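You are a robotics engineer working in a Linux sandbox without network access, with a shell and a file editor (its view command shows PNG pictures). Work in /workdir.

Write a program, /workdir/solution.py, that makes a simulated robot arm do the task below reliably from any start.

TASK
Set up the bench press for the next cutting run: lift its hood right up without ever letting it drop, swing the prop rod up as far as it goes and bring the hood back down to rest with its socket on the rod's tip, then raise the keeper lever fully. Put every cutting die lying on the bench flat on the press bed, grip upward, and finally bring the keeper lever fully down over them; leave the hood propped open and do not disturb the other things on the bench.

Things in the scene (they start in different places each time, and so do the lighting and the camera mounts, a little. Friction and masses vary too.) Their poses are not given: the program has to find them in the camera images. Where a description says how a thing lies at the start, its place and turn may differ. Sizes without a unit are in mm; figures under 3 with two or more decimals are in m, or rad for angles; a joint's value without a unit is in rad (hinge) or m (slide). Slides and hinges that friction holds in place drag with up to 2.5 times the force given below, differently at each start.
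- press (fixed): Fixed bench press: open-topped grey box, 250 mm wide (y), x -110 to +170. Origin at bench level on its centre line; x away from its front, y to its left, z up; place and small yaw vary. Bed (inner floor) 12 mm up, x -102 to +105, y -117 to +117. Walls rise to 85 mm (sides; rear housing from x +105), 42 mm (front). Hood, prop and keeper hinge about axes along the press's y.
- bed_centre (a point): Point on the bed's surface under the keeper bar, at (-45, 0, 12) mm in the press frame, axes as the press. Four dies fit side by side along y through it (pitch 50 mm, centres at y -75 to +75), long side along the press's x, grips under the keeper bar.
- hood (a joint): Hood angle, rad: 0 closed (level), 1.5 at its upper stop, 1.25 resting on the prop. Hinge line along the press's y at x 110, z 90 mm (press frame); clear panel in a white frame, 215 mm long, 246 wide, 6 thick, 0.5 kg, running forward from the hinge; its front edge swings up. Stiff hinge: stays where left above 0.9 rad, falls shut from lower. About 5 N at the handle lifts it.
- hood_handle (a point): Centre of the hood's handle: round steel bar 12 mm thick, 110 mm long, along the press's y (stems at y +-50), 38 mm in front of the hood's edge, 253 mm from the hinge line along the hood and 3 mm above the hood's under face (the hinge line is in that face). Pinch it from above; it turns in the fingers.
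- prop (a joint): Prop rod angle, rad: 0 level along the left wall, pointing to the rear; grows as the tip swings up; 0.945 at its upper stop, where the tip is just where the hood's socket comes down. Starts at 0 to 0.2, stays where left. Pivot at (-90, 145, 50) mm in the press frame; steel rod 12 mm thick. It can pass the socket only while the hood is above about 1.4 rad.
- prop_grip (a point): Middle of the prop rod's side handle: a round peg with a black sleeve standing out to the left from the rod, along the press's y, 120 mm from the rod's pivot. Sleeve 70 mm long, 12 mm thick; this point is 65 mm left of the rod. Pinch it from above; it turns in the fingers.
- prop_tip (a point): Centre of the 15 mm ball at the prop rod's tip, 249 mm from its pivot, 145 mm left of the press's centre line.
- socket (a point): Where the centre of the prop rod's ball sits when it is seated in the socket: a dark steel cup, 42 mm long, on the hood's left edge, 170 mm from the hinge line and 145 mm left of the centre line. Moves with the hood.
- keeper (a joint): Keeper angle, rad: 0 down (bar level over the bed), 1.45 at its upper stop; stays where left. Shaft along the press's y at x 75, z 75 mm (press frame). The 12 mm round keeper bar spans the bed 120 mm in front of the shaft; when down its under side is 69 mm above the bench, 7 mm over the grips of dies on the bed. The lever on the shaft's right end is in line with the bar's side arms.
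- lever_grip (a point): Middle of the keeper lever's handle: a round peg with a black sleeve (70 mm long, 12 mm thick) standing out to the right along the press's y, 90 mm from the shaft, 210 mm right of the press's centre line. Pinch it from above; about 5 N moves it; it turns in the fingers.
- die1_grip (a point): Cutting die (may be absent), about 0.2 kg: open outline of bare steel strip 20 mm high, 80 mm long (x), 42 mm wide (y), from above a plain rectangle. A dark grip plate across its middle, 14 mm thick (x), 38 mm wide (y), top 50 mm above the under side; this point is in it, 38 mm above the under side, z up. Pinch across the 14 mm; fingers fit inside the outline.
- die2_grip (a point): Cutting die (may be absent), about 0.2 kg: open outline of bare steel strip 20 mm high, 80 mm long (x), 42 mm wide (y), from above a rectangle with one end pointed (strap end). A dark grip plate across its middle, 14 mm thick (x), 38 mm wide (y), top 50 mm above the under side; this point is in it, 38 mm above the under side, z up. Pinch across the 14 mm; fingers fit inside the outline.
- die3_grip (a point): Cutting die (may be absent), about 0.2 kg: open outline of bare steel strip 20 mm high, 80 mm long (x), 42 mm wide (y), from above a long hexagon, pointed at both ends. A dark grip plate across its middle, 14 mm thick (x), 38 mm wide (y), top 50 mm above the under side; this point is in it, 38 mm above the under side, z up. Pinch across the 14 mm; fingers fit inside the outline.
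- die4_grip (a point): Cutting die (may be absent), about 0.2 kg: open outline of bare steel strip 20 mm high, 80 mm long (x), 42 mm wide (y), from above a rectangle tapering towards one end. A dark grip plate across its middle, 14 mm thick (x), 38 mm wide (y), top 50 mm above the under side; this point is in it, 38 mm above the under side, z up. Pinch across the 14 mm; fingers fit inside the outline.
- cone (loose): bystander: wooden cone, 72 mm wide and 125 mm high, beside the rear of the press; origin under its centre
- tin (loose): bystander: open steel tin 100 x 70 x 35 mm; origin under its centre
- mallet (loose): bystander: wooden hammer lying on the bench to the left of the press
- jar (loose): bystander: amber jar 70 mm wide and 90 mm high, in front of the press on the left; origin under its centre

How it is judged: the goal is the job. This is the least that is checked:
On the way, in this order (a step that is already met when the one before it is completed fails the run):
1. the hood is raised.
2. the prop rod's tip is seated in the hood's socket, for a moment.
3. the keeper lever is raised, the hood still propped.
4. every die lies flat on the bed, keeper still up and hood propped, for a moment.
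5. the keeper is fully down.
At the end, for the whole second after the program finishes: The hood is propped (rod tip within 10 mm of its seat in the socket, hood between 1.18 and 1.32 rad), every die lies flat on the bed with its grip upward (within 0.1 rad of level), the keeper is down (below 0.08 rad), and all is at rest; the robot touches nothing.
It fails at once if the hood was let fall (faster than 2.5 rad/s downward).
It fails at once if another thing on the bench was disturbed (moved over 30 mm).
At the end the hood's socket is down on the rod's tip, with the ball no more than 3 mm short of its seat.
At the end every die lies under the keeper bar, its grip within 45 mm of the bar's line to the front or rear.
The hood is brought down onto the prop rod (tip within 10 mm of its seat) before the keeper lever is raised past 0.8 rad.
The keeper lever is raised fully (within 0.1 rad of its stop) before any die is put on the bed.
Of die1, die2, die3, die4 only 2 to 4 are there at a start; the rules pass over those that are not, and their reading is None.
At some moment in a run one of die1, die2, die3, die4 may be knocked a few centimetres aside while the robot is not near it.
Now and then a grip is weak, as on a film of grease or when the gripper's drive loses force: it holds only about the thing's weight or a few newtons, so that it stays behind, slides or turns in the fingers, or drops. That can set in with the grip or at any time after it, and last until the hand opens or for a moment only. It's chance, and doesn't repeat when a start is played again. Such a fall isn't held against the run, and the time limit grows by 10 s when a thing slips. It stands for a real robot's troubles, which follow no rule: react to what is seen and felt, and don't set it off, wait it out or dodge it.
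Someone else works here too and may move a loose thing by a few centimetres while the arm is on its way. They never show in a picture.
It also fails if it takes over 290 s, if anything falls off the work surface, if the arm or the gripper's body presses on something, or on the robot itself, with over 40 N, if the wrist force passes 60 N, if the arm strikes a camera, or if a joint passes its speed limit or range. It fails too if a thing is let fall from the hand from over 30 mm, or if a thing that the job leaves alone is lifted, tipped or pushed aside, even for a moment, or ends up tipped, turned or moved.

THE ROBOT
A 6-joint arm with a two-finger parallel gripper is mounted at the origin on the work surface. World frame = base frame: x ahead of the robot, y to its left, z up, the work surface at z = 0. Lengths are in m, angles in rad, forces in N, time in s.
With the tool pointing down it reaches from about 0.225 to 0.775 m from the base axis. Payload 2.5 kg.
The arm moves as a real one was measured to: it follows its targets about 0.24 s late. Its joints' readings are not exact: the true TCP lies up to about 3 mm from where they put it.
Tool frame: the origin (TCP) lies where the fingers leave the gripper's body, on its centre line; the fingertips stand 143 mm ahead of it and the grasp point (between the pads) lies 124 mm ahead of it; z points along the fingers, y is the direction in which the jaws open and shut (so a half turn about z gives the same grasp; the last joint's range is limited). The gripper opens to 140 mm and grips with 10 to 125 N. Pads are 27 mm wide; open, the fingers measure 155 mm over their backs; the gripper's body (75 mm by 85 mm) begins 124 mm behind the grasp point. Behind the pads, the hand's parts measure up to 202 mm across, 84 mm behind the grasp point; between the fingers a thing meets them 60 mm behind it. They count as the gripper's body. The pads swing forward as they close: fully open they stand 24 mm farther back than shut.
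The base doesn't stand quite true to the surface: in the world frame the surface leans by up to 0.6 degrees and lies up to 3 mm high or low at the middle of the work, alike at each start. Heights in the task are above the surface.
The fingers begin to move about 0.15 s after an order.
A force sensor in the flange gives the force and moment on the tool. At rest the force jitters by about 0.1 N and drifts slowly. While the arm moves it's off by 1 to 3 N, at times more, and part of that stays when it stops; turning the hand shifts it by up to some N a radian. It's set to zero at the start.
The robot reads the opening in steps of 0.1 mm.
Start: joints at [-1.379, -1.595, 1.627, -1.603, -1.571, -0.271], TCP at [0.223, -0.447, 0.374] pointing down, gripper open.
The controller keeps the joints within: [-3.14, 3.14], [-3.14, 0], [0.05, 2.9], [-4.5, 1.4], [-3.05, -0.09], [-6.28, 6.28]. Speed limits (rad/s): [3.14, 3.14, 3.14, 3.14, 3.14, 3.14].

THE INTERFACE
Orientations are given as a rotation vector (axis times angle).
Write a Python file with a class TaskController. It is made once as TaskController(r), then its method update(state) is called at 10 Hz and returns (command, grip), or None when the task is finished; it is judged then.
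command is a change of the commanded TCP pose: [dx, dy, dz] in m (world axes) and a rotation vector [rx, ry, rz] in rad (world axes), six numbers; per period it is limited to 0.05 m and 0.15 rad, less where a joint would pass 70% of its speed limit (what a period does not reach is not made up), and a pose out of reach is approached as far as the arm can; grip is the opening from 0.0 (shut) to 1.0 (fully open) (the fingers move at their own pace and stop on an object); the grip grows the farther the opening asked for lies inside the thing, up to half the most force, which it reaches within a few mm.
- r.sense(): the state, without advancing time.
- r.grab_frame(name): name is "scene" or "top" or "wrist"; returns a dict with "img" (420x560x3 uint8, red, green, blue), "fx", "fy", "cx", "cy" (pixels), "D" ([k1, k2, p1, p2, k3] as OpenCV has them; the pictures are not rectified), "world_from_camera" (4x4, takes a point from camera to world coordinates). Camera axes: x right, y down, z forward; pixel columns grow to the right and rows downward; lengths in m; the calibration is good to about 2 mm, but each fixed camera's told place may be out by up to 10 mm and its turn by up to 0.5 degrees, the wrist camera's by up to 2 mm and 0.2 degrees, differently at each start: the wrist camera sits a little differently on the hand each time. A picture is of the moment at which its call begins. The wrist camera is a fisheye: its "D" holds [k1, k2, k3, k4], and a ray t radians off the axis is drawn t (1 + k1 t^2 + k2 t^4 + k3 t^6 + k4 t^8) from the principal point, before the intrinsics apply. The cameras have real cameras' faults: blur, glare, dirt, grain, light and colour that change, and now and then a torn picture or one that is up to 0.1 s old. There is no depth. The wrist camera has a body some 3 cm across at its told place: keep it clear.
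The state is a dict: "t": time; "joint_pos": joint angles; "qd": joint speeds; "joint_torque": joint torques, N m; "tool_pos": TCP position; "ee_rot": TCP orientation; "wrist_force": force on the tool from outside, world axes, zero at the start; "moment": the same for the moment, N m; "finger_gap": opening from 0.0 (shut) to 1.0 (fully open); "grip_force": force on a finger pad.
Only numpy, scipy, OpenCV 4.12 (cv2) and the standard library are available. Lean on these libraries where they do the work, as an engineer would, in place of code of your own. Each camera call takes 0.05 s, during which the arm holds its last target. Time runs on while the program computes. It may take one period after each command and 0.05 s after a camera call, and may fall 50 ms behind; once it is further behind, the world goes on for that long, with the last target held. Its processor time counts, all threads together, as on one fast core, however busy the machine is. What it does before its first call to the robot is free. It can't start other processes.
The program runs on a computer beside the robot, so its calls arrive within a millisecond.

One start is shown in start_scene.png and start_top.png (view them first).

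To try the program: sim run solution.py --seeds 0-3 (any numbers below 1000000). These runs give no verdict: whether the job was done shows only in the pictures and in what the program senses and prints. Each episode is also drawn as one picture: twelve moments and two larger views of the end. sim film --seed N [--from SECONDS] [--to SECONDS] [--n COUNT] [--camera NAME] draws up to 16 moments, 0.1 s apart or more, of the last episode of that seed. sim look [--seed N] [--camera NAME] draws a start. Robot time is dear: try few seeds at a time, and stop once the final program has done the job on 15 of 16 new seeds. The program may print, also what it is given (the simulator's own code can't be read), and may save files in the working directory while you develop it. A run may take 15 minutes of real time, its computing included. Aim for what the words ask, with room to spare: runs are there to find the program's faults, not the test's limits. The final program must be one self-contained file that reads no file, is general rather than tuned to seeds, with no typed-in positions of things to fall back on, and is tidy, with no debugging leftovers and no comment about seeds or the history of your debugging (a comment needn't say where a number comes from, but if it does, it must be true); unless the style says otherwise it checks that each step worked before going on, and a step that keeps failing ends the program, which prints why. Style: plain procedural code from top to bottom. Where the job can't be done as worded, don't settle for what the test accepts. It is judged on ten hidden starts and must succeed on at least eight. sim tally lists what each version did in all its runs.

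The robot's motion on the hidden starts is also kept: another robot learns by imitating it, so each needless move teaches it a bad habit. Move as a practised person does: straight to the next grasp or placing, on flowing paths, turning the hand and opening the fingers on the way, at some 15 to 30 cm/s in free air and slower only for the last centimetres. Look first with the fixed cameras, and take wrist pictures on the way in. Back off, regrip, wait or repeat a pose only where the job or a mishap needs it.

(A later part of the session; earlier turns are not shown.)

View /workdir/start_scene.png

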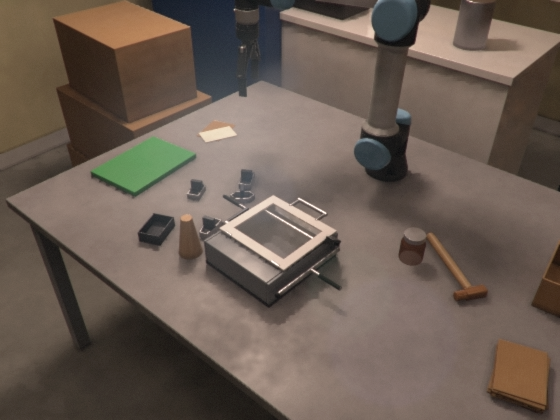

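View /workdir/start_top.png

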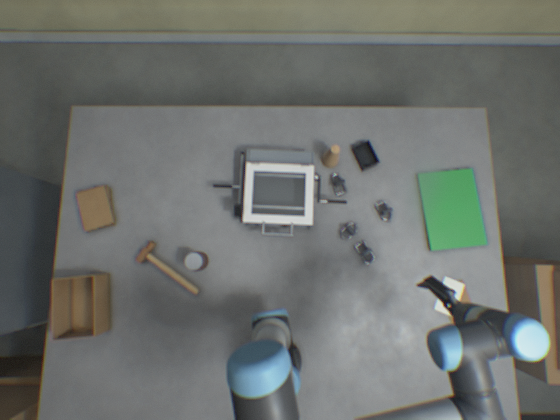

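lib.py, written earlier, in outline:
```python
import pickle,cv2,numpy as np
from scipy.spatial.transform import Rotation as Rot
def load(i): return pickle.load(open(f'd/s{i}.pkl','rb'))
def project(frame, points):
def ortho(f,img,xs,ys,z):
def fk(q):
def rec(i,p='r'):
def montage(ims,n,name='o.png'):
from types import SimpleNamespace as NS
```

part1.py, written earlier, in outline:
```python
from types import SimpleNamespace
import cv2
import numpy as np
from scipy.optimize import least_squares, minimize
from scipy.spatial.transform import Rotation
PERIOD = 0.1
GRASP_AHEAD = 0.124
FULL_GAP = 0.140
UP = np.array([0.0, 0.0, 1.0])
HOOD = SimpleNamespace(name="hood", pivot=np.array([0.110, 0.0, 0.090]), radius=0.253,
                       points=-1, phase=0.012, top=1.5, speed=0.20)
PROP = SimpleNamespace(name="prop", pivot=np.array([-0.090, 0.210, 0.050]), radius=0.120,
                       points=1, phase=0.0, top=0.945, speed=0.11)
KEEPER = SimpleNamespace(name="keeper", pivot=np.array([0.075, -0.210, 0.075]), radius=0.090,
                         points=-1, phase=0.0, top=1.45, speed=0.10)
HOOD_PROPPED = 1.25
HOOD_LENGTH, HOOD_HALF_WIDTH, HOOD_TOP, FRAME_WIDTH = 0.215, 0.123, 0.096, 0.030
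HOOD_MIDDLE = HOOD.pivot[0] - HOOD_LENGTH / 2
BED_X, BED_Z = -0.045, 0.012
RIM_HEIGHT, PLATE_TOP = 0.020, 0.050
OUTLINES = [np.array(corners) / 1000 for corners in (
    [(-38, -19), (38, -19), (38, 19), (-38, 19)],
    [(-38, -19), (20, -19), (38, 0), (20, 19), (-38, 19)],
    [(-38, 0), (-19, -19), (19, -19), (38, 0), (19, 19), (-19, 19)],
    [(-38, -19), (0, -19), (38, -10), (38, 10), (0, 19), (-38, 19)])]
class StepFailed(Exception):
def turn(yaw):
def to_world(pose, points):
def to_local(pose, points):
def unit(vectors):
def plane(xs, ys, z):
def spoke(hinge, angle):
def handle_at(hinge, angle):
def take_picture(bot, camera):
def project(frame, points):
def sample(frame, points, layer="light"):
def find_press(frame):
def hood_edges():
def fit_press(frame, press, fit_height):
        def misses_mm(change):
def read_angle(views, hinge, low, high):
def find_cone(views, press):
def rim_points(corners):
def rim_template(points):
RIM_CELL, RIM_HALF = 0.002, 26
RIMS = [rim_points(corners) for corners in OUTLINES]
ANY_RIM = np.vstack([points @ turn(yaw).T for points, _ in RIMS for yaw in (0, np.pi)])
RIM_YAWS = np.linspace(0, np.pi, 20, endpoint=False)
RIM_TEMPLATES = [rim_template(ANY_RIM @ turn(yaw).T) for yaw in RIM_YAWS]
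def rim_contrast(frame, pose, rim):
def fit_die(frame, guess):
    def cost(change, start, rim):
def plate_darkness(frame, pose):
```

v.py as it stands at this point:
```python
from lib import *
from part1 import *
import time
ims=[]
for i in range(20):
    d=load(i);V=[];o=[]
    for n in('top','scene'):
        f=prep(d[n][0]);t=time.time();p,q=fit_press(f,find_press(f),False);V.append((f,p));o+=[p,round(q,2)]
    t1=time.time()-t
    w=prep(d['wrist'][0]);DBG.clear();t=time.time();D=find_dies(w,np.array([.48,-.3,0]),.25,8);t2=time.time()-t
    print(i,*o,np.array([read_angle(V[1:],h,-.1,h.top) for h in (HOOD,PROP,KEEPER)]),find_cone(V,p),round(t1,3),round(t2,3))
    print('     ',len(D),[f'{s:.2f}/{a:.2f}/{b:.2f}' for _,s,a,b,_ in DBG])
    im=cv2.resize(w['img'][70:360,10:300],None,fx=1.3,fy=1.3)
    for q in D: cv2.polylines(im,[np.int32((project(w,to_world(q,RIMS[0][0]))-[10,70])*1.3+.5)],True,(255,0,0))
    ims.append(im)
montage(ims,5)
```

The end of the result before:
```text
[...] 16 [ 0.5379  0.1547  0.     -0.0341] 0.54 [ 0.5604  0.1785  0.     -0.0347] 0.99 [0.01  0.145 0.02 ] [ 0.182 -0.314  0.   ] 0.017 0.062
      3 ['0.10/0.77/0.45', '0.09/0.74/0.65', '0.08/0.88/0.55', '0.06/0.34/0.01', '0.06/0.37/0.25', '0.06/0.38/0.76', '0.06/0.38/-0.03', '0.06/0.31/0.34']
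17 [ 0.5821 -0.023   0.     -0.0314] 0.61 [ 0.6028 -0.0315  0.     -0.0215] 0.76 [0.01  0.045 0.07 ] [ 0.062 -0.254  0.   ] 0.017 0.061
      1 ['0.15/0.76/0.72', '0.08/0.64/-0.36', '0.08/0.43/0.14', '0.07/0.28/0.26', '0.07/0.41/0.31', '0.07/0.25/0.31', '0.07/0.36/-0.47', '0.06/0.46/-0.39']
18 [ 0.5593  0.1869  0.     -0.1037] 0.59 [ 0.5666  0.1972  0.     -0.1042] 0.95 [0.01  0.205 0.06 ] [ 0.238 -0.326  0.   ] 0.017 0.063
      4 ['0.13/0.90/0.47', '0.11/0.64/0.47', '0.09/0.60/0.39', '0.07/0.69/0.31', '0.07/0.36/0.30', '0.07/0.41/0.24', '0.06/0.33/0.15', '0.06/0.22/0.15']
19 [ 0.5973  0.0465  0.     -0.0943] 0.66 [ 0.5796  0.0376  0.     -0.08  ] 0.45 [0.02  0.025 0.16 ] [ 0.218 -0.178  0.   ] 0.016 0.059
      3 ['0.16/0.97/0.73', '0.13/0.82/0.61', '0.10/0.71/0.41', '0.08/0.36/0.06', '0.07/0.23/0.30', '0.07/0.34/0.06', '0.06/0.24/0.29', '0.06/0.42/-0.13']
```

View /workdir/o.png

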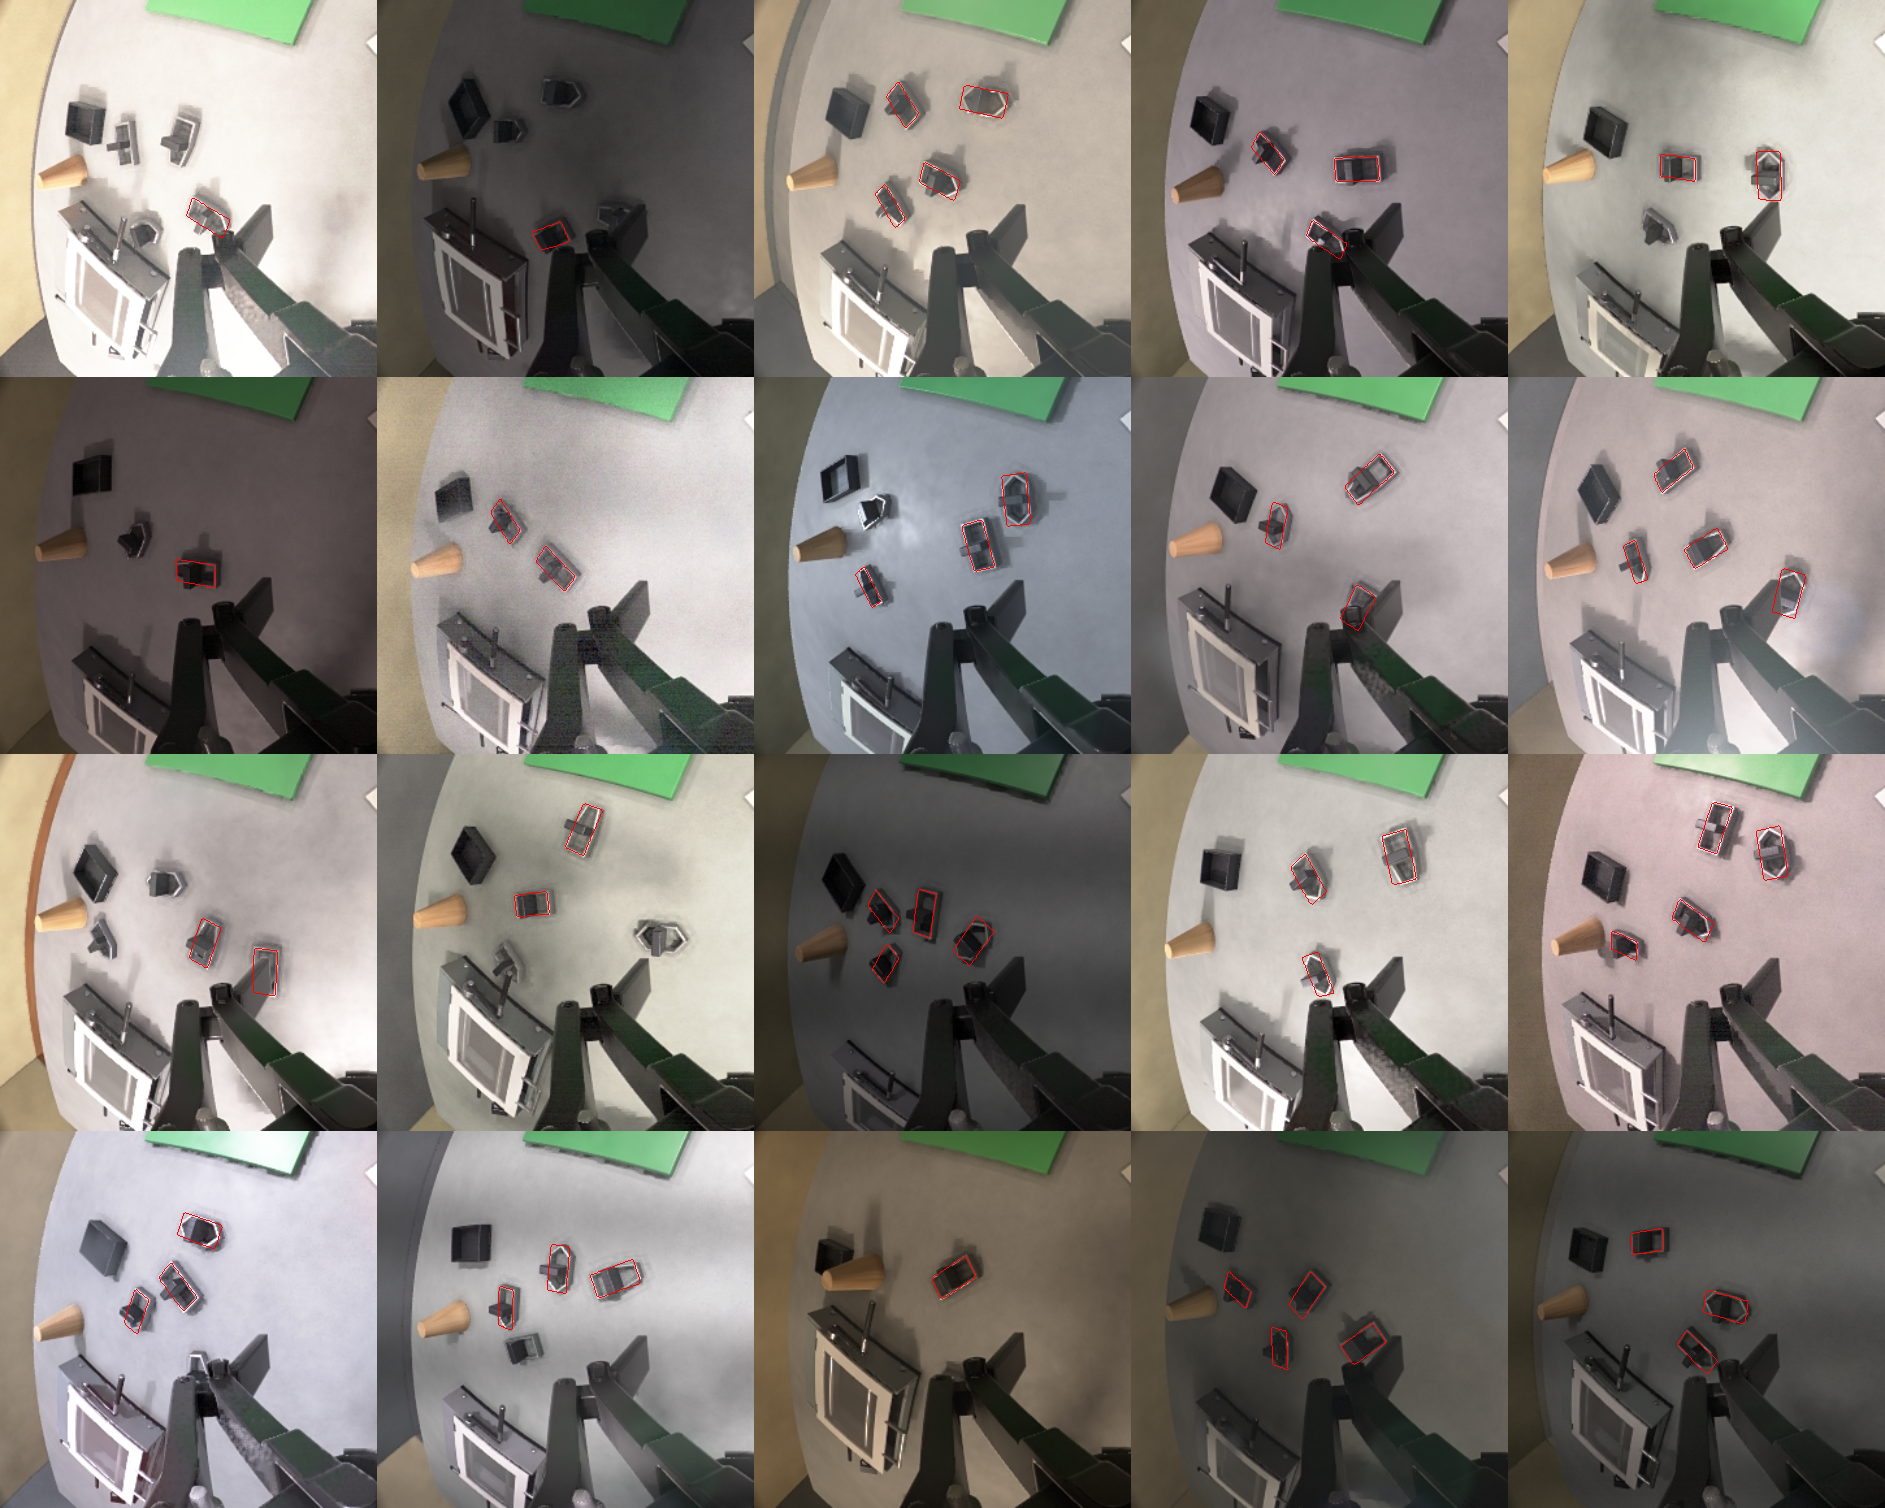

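```bash
cd /workdir; cat > v.py <<'E'
from lib import *
from part1 import *
ims=[]
for i in (4,5,7,11,19,15):
    d=load(i);f=prep(d['scene'][0]);p,q=fit_press(f,find_press(f),False)
    g=prep(d['scene'][1]);print(find_press(f),p,q,*fit_press(g,find_press(g),False))
    c=project(f,to_world(p,[0,0,.07])).astype(int)-[80,55]
    im=cv2.resize(f['img'][c[1]:c[1]+110,c[0]:c[0]+160],None,fx=5,fy=5,interpolation=cv2.INTER_CUBIC)
    a=read_angle([(f,p)],PROP,-.1,.3)
    P=np.vstack([hood_edges()[0],handle_at(KEEPER,0.)+[[0,-.035,0],[0,0,0],[0,.035,0]],handle_at(PROP,a)+[[0,-.035,0],[0,.035,0]],[-.09,.145,.05],[-.09,.145,.05]+.249*spoke(PROP,a),[.17,.125,0],[.17,.125,.085],[.17,-.125,.085],[.17,-.125,0],[.075,-.14,.075]])
    for u in project(f,to_world(p,P)): cv2.circle(im,np.int32((u-c+.5)*5),1,(255,0,0),-1)
    ims.append(im)
montage(ims,2)
E
python3 v.py
```

View /workdir/o.png

```text
[ 0.53  0.18  0.   -0.1 ] [ 0.5263  0.1819  0.     -0.1258] 0.225 [ 0.5271  0.182   0.     -0.1237] 0.2875
[ 0.525  0.185  0.    -0.05 ] [ 0.5212  0.1877  0.     -0.0513] 0.4625 [ 0.5207  0.1879  0.     -0.0508] 0.4125
[ 0.5   0.2   0.   -0.05] [ 0.4994  0.1993  0.     -0.0557] 0.45 [ 0.4993  0.1993  0.     -0.0562] 0.45
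[ 0.56   0.015  0.    -0.1  ] [ 0.5579  0.0161  0.     -0.0922] 0.55 [ 0.5579  0.0161  0.     -0.0946] 0.525
[ 0.58   0.035  0.    -0.1  ] [ 0.5796  0.0376  0.     -0.08  ] 0.45 [ 0.5808  0.0375  0.     -0.0891] 0.5875
[ 0.58   0.105  0.    -0.1  ] [ 0.5777  0.1034  0.     -0.113 ] 0.9875 [ 0.5776  0.1034  0.     -0.1132] 0.9875
```

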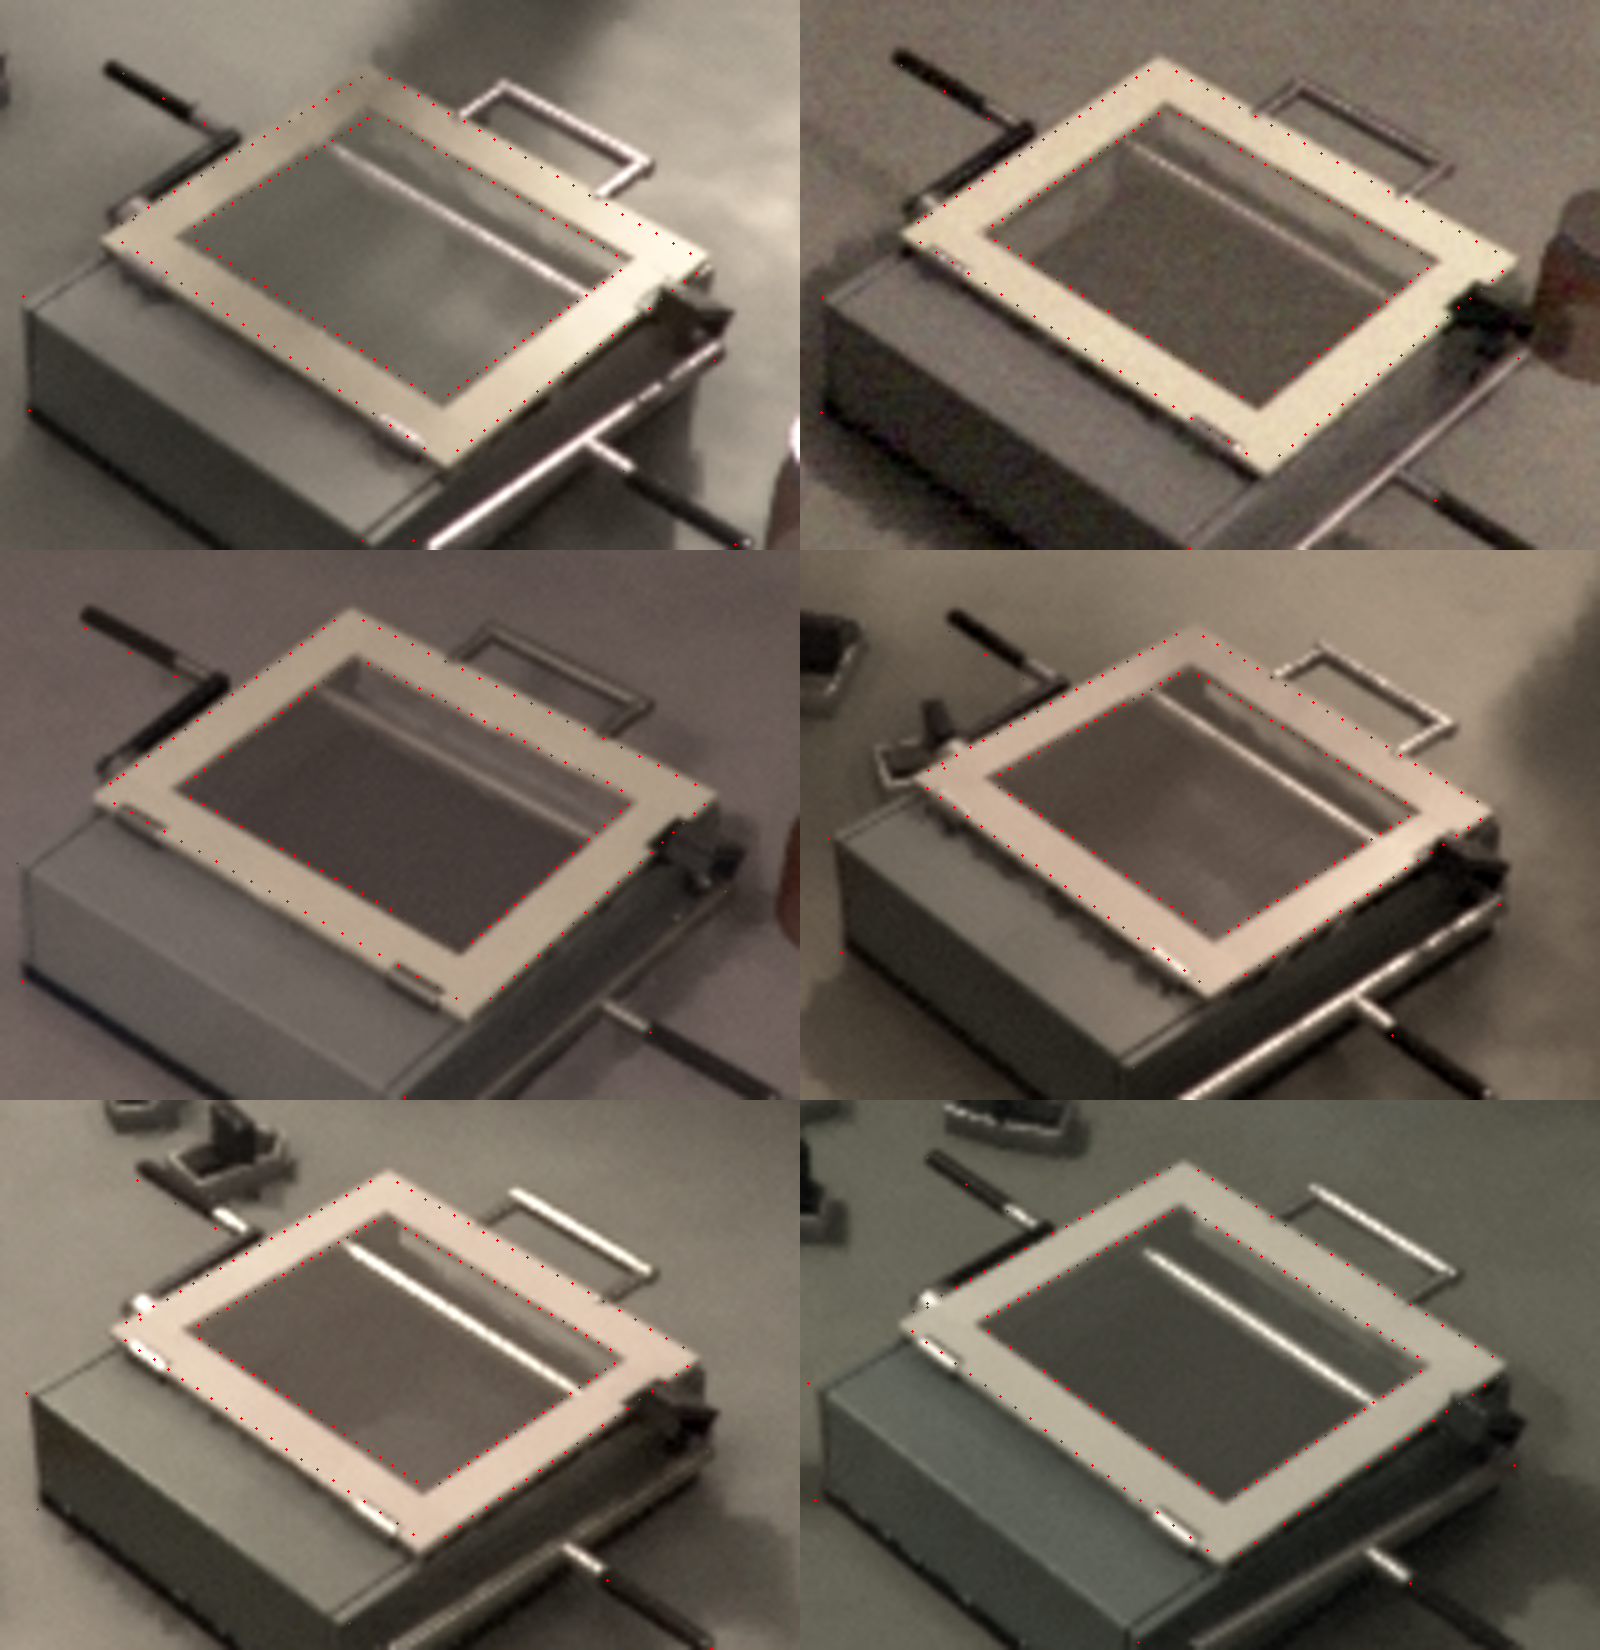

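```bash
cd /workdir; cat > v.py <<'E'
from lib import *
from part1 import *
def fit(frame,press,fz):
    points, normals = hood_edges();eye=frame['eye'];scale=np.array([.001,.001,.001*fz,.01])
    for reach in (0.012, 0.007):
        offsets = np.arange(-reach, reach, 0.00025)
        profiles = np.exp(sample(frame, to_world(press, points[:, None] + offsets[:, None] * normals[:, None])))
        steepest = np.gradient(cv2.GaussianBlur(profiles, (21, 1), 4), axis=1).argmin(1)
        rays = to_world(press, points + offsets[steepest, None] * normals) - eye
        def misses_mm(change):
            pose = press + change * scale
            seen = eye + rays * (pose[2] + HOOD_TOP - eye[2]) / rays[:, 2:]
            return 1000 * np.sum((to_local(pose, seen) - points) * normals, 1)
        f = least_squares(misses_mm, np.zeros(4), loss="soft_l1", f_scale=0.5)
        press = press + f.x * scale
    return press,np.median(f.fun.reshape(2,2,20,2),2).transpose(0,2,1).ravel().round(1)
print('outer front rear right left | inner front rear right left')
for n in('top','scene'):
    R=[]
    for i in range(20):
        f=prep(load(i)[n][0]);R.append(fit(f,find_press(f),0)[1])
    print(n,np.mean(R,0),np.std(R,0))
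    if n=='scene':print(np.array(R))
for s in (0,1,2,6):
    F,S=rec(s,'a');W=[prep(f) for f in F if f['name']=='wrist']
    k=int(np.argmin([f['eye'][2] for f in W[:45]]))
    p=fit_press(W[k],find_press(prep(F[0])),True)[0]
    for j in (k-20,k-13,k-1): print(s,*fit(W[j],p,1))
E
python3 v.py
```

```text
outer front rear right left | inner front rear right left
top [ 2.94   1.97   1.36   1.3    0.56   0.075 -0.425 -0.305] [0.9319 1.0159 0.7774 0.8319 1.0052 0.9049 0.8567 1.0519]
scene [ 2.115  2.25   0.215 -0.09  -1.91  -1.66  -0.94  -1.335] [1.2831 0.9997 1.2729 0.9772 1.3145 1.177  1.3526 1.0155]
[[ 1.9  4.8  2.1  0.8 -1.6 -5.   0.  -0.5]
 [ 0.7  2.2 -0.1 -1.1 -1.7 -2.   0.3 -0.3]
 [ 1.5  1.4 -0.3 -0.8 -1.2 -1.4  2.   0.3]
 [ 3.5  1.5  0.9  0.2  0.6 -0.4 -0.4 -1.2]
 [ 5.2  2.8  1.7  1.6 -5.4 -2.4 -3.8 -3.3]
 [ 2.8  3.8  2.5  1.6 -3.1 -3.8 -1.3 -2.9]
 [ 2.5  1.8  0.  -0.  -3.3 -1.3 -1.7 -1.6]
 [ 4.7  3.4  0.6  0.8 -0.7 -1.1 -1.9 -2.7]
 [ 1.   2.4  0.5  0.5 -2.  -1.1 -2.3 -2.1]
 [ 1.5  1.7 -0.3 -1.2 -2.3 -1.1  0.2 -0.4]
 [ 0.8  2.2  0.  -0.3 -1.6 -2.1 -0.7 -0.7]
 [ 2.3  3.1  0.7  0.6 -2.9 -2.8 -2.4 -2.8]
 [ 1.5  1.4 -0.4 -0.2 -1.5 -0.8 -2.1 -1.6]
 [ 1.6  1.5  0.9  0.1 -2.4 -1.3 -0.3 -0.9]
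 [ 2.6  1.9 -1.4 -1.3 -0.6 -0.3 -0.8 -1.1]
 [ 2.   1.5 -1.8 -1.1 -0.2 -0.  -0.7 -1. ]
 [ 0.9  0.9 -2.3 -1.7 -1.6 -0.9 -0.5 -0.8]
 [ 1.4  3.1  1.9  0.5 -1.1 -2.1  1.2 -0.1]
 [ 0.3  0.8 -1.5 -1.5 -1.8 -1.  -0.8 -0.6]
 [ 3.6  2.8  0.6  0.7 -3.8 -2.3 -2.8 -2.4]]
0 [ 0.5748  0.0304  0.0005 -0.1189] [ 0.8  3.1 -0.1  1.5  1.7  0.7  0.1  1.7]
0 [ 0.5755  0.0309  0.0008 -0.1156] [ 0.2  1.5 -0.5  0.6  0.4  1.4 -0.7  0.3]
0 [ 0.5761  0.03   -0.0011 -0.1154] [ 0.2  2.3 -0.8  0.4  0.1  1.4 -0.6  0. ]
1 [0.5998 0.042  0.0008 0.1007] [-0.   0.3 -0.4 -1.2  0.1  1.1 -2.1 -1.3]
1 [ 0.6     0.0422 -0.0002  0.1035] [-0.3  0.7 -0.7 -1.3 -0.2  0.7 -1.6 -2. ]
1 [ 0.6003  0.0418 -0.0013  0.1019] [-0.4  1.5 -0.3 -0.4 -0.1  1.5 -1.5 -2.6]
2 [ 0.5446  0.1225 -0.0009 -0.1058] [ 0.7  0.5 -0.9  0.7  1.2  0.1 -0.5  0.3]
2 [ 0.5438  0.1232  0.0002 -0.1088] [-0.2  0.1 -0.9 -0.7 -0.3 -0.5 -0.8 -0.6]
2 [ 0.5439  0.1232  0.0003 -0.1042] [-0.3 -0.6 -0.6 -1.7 -0.2 -0.7 -1.2 -0.8]
6 [ 0.5578  0.1102  0.0013 -0.03  ] [ 0.5  1.7 -0.8 -0.2  0.5  1.1 -0.9 -0.4]
6 [ 0.5579  0.111   0.0016 -0.0348] [-0.3  0.7 -0.7 -0.1 -0.2  1.3 -1.5 -0.5]
6 [ 0.5578  0.1111  0.002  -0.0298] [-0.6 -0.1 -0.3 -0.4 -0.   2.2 -2.  -0.6]
```

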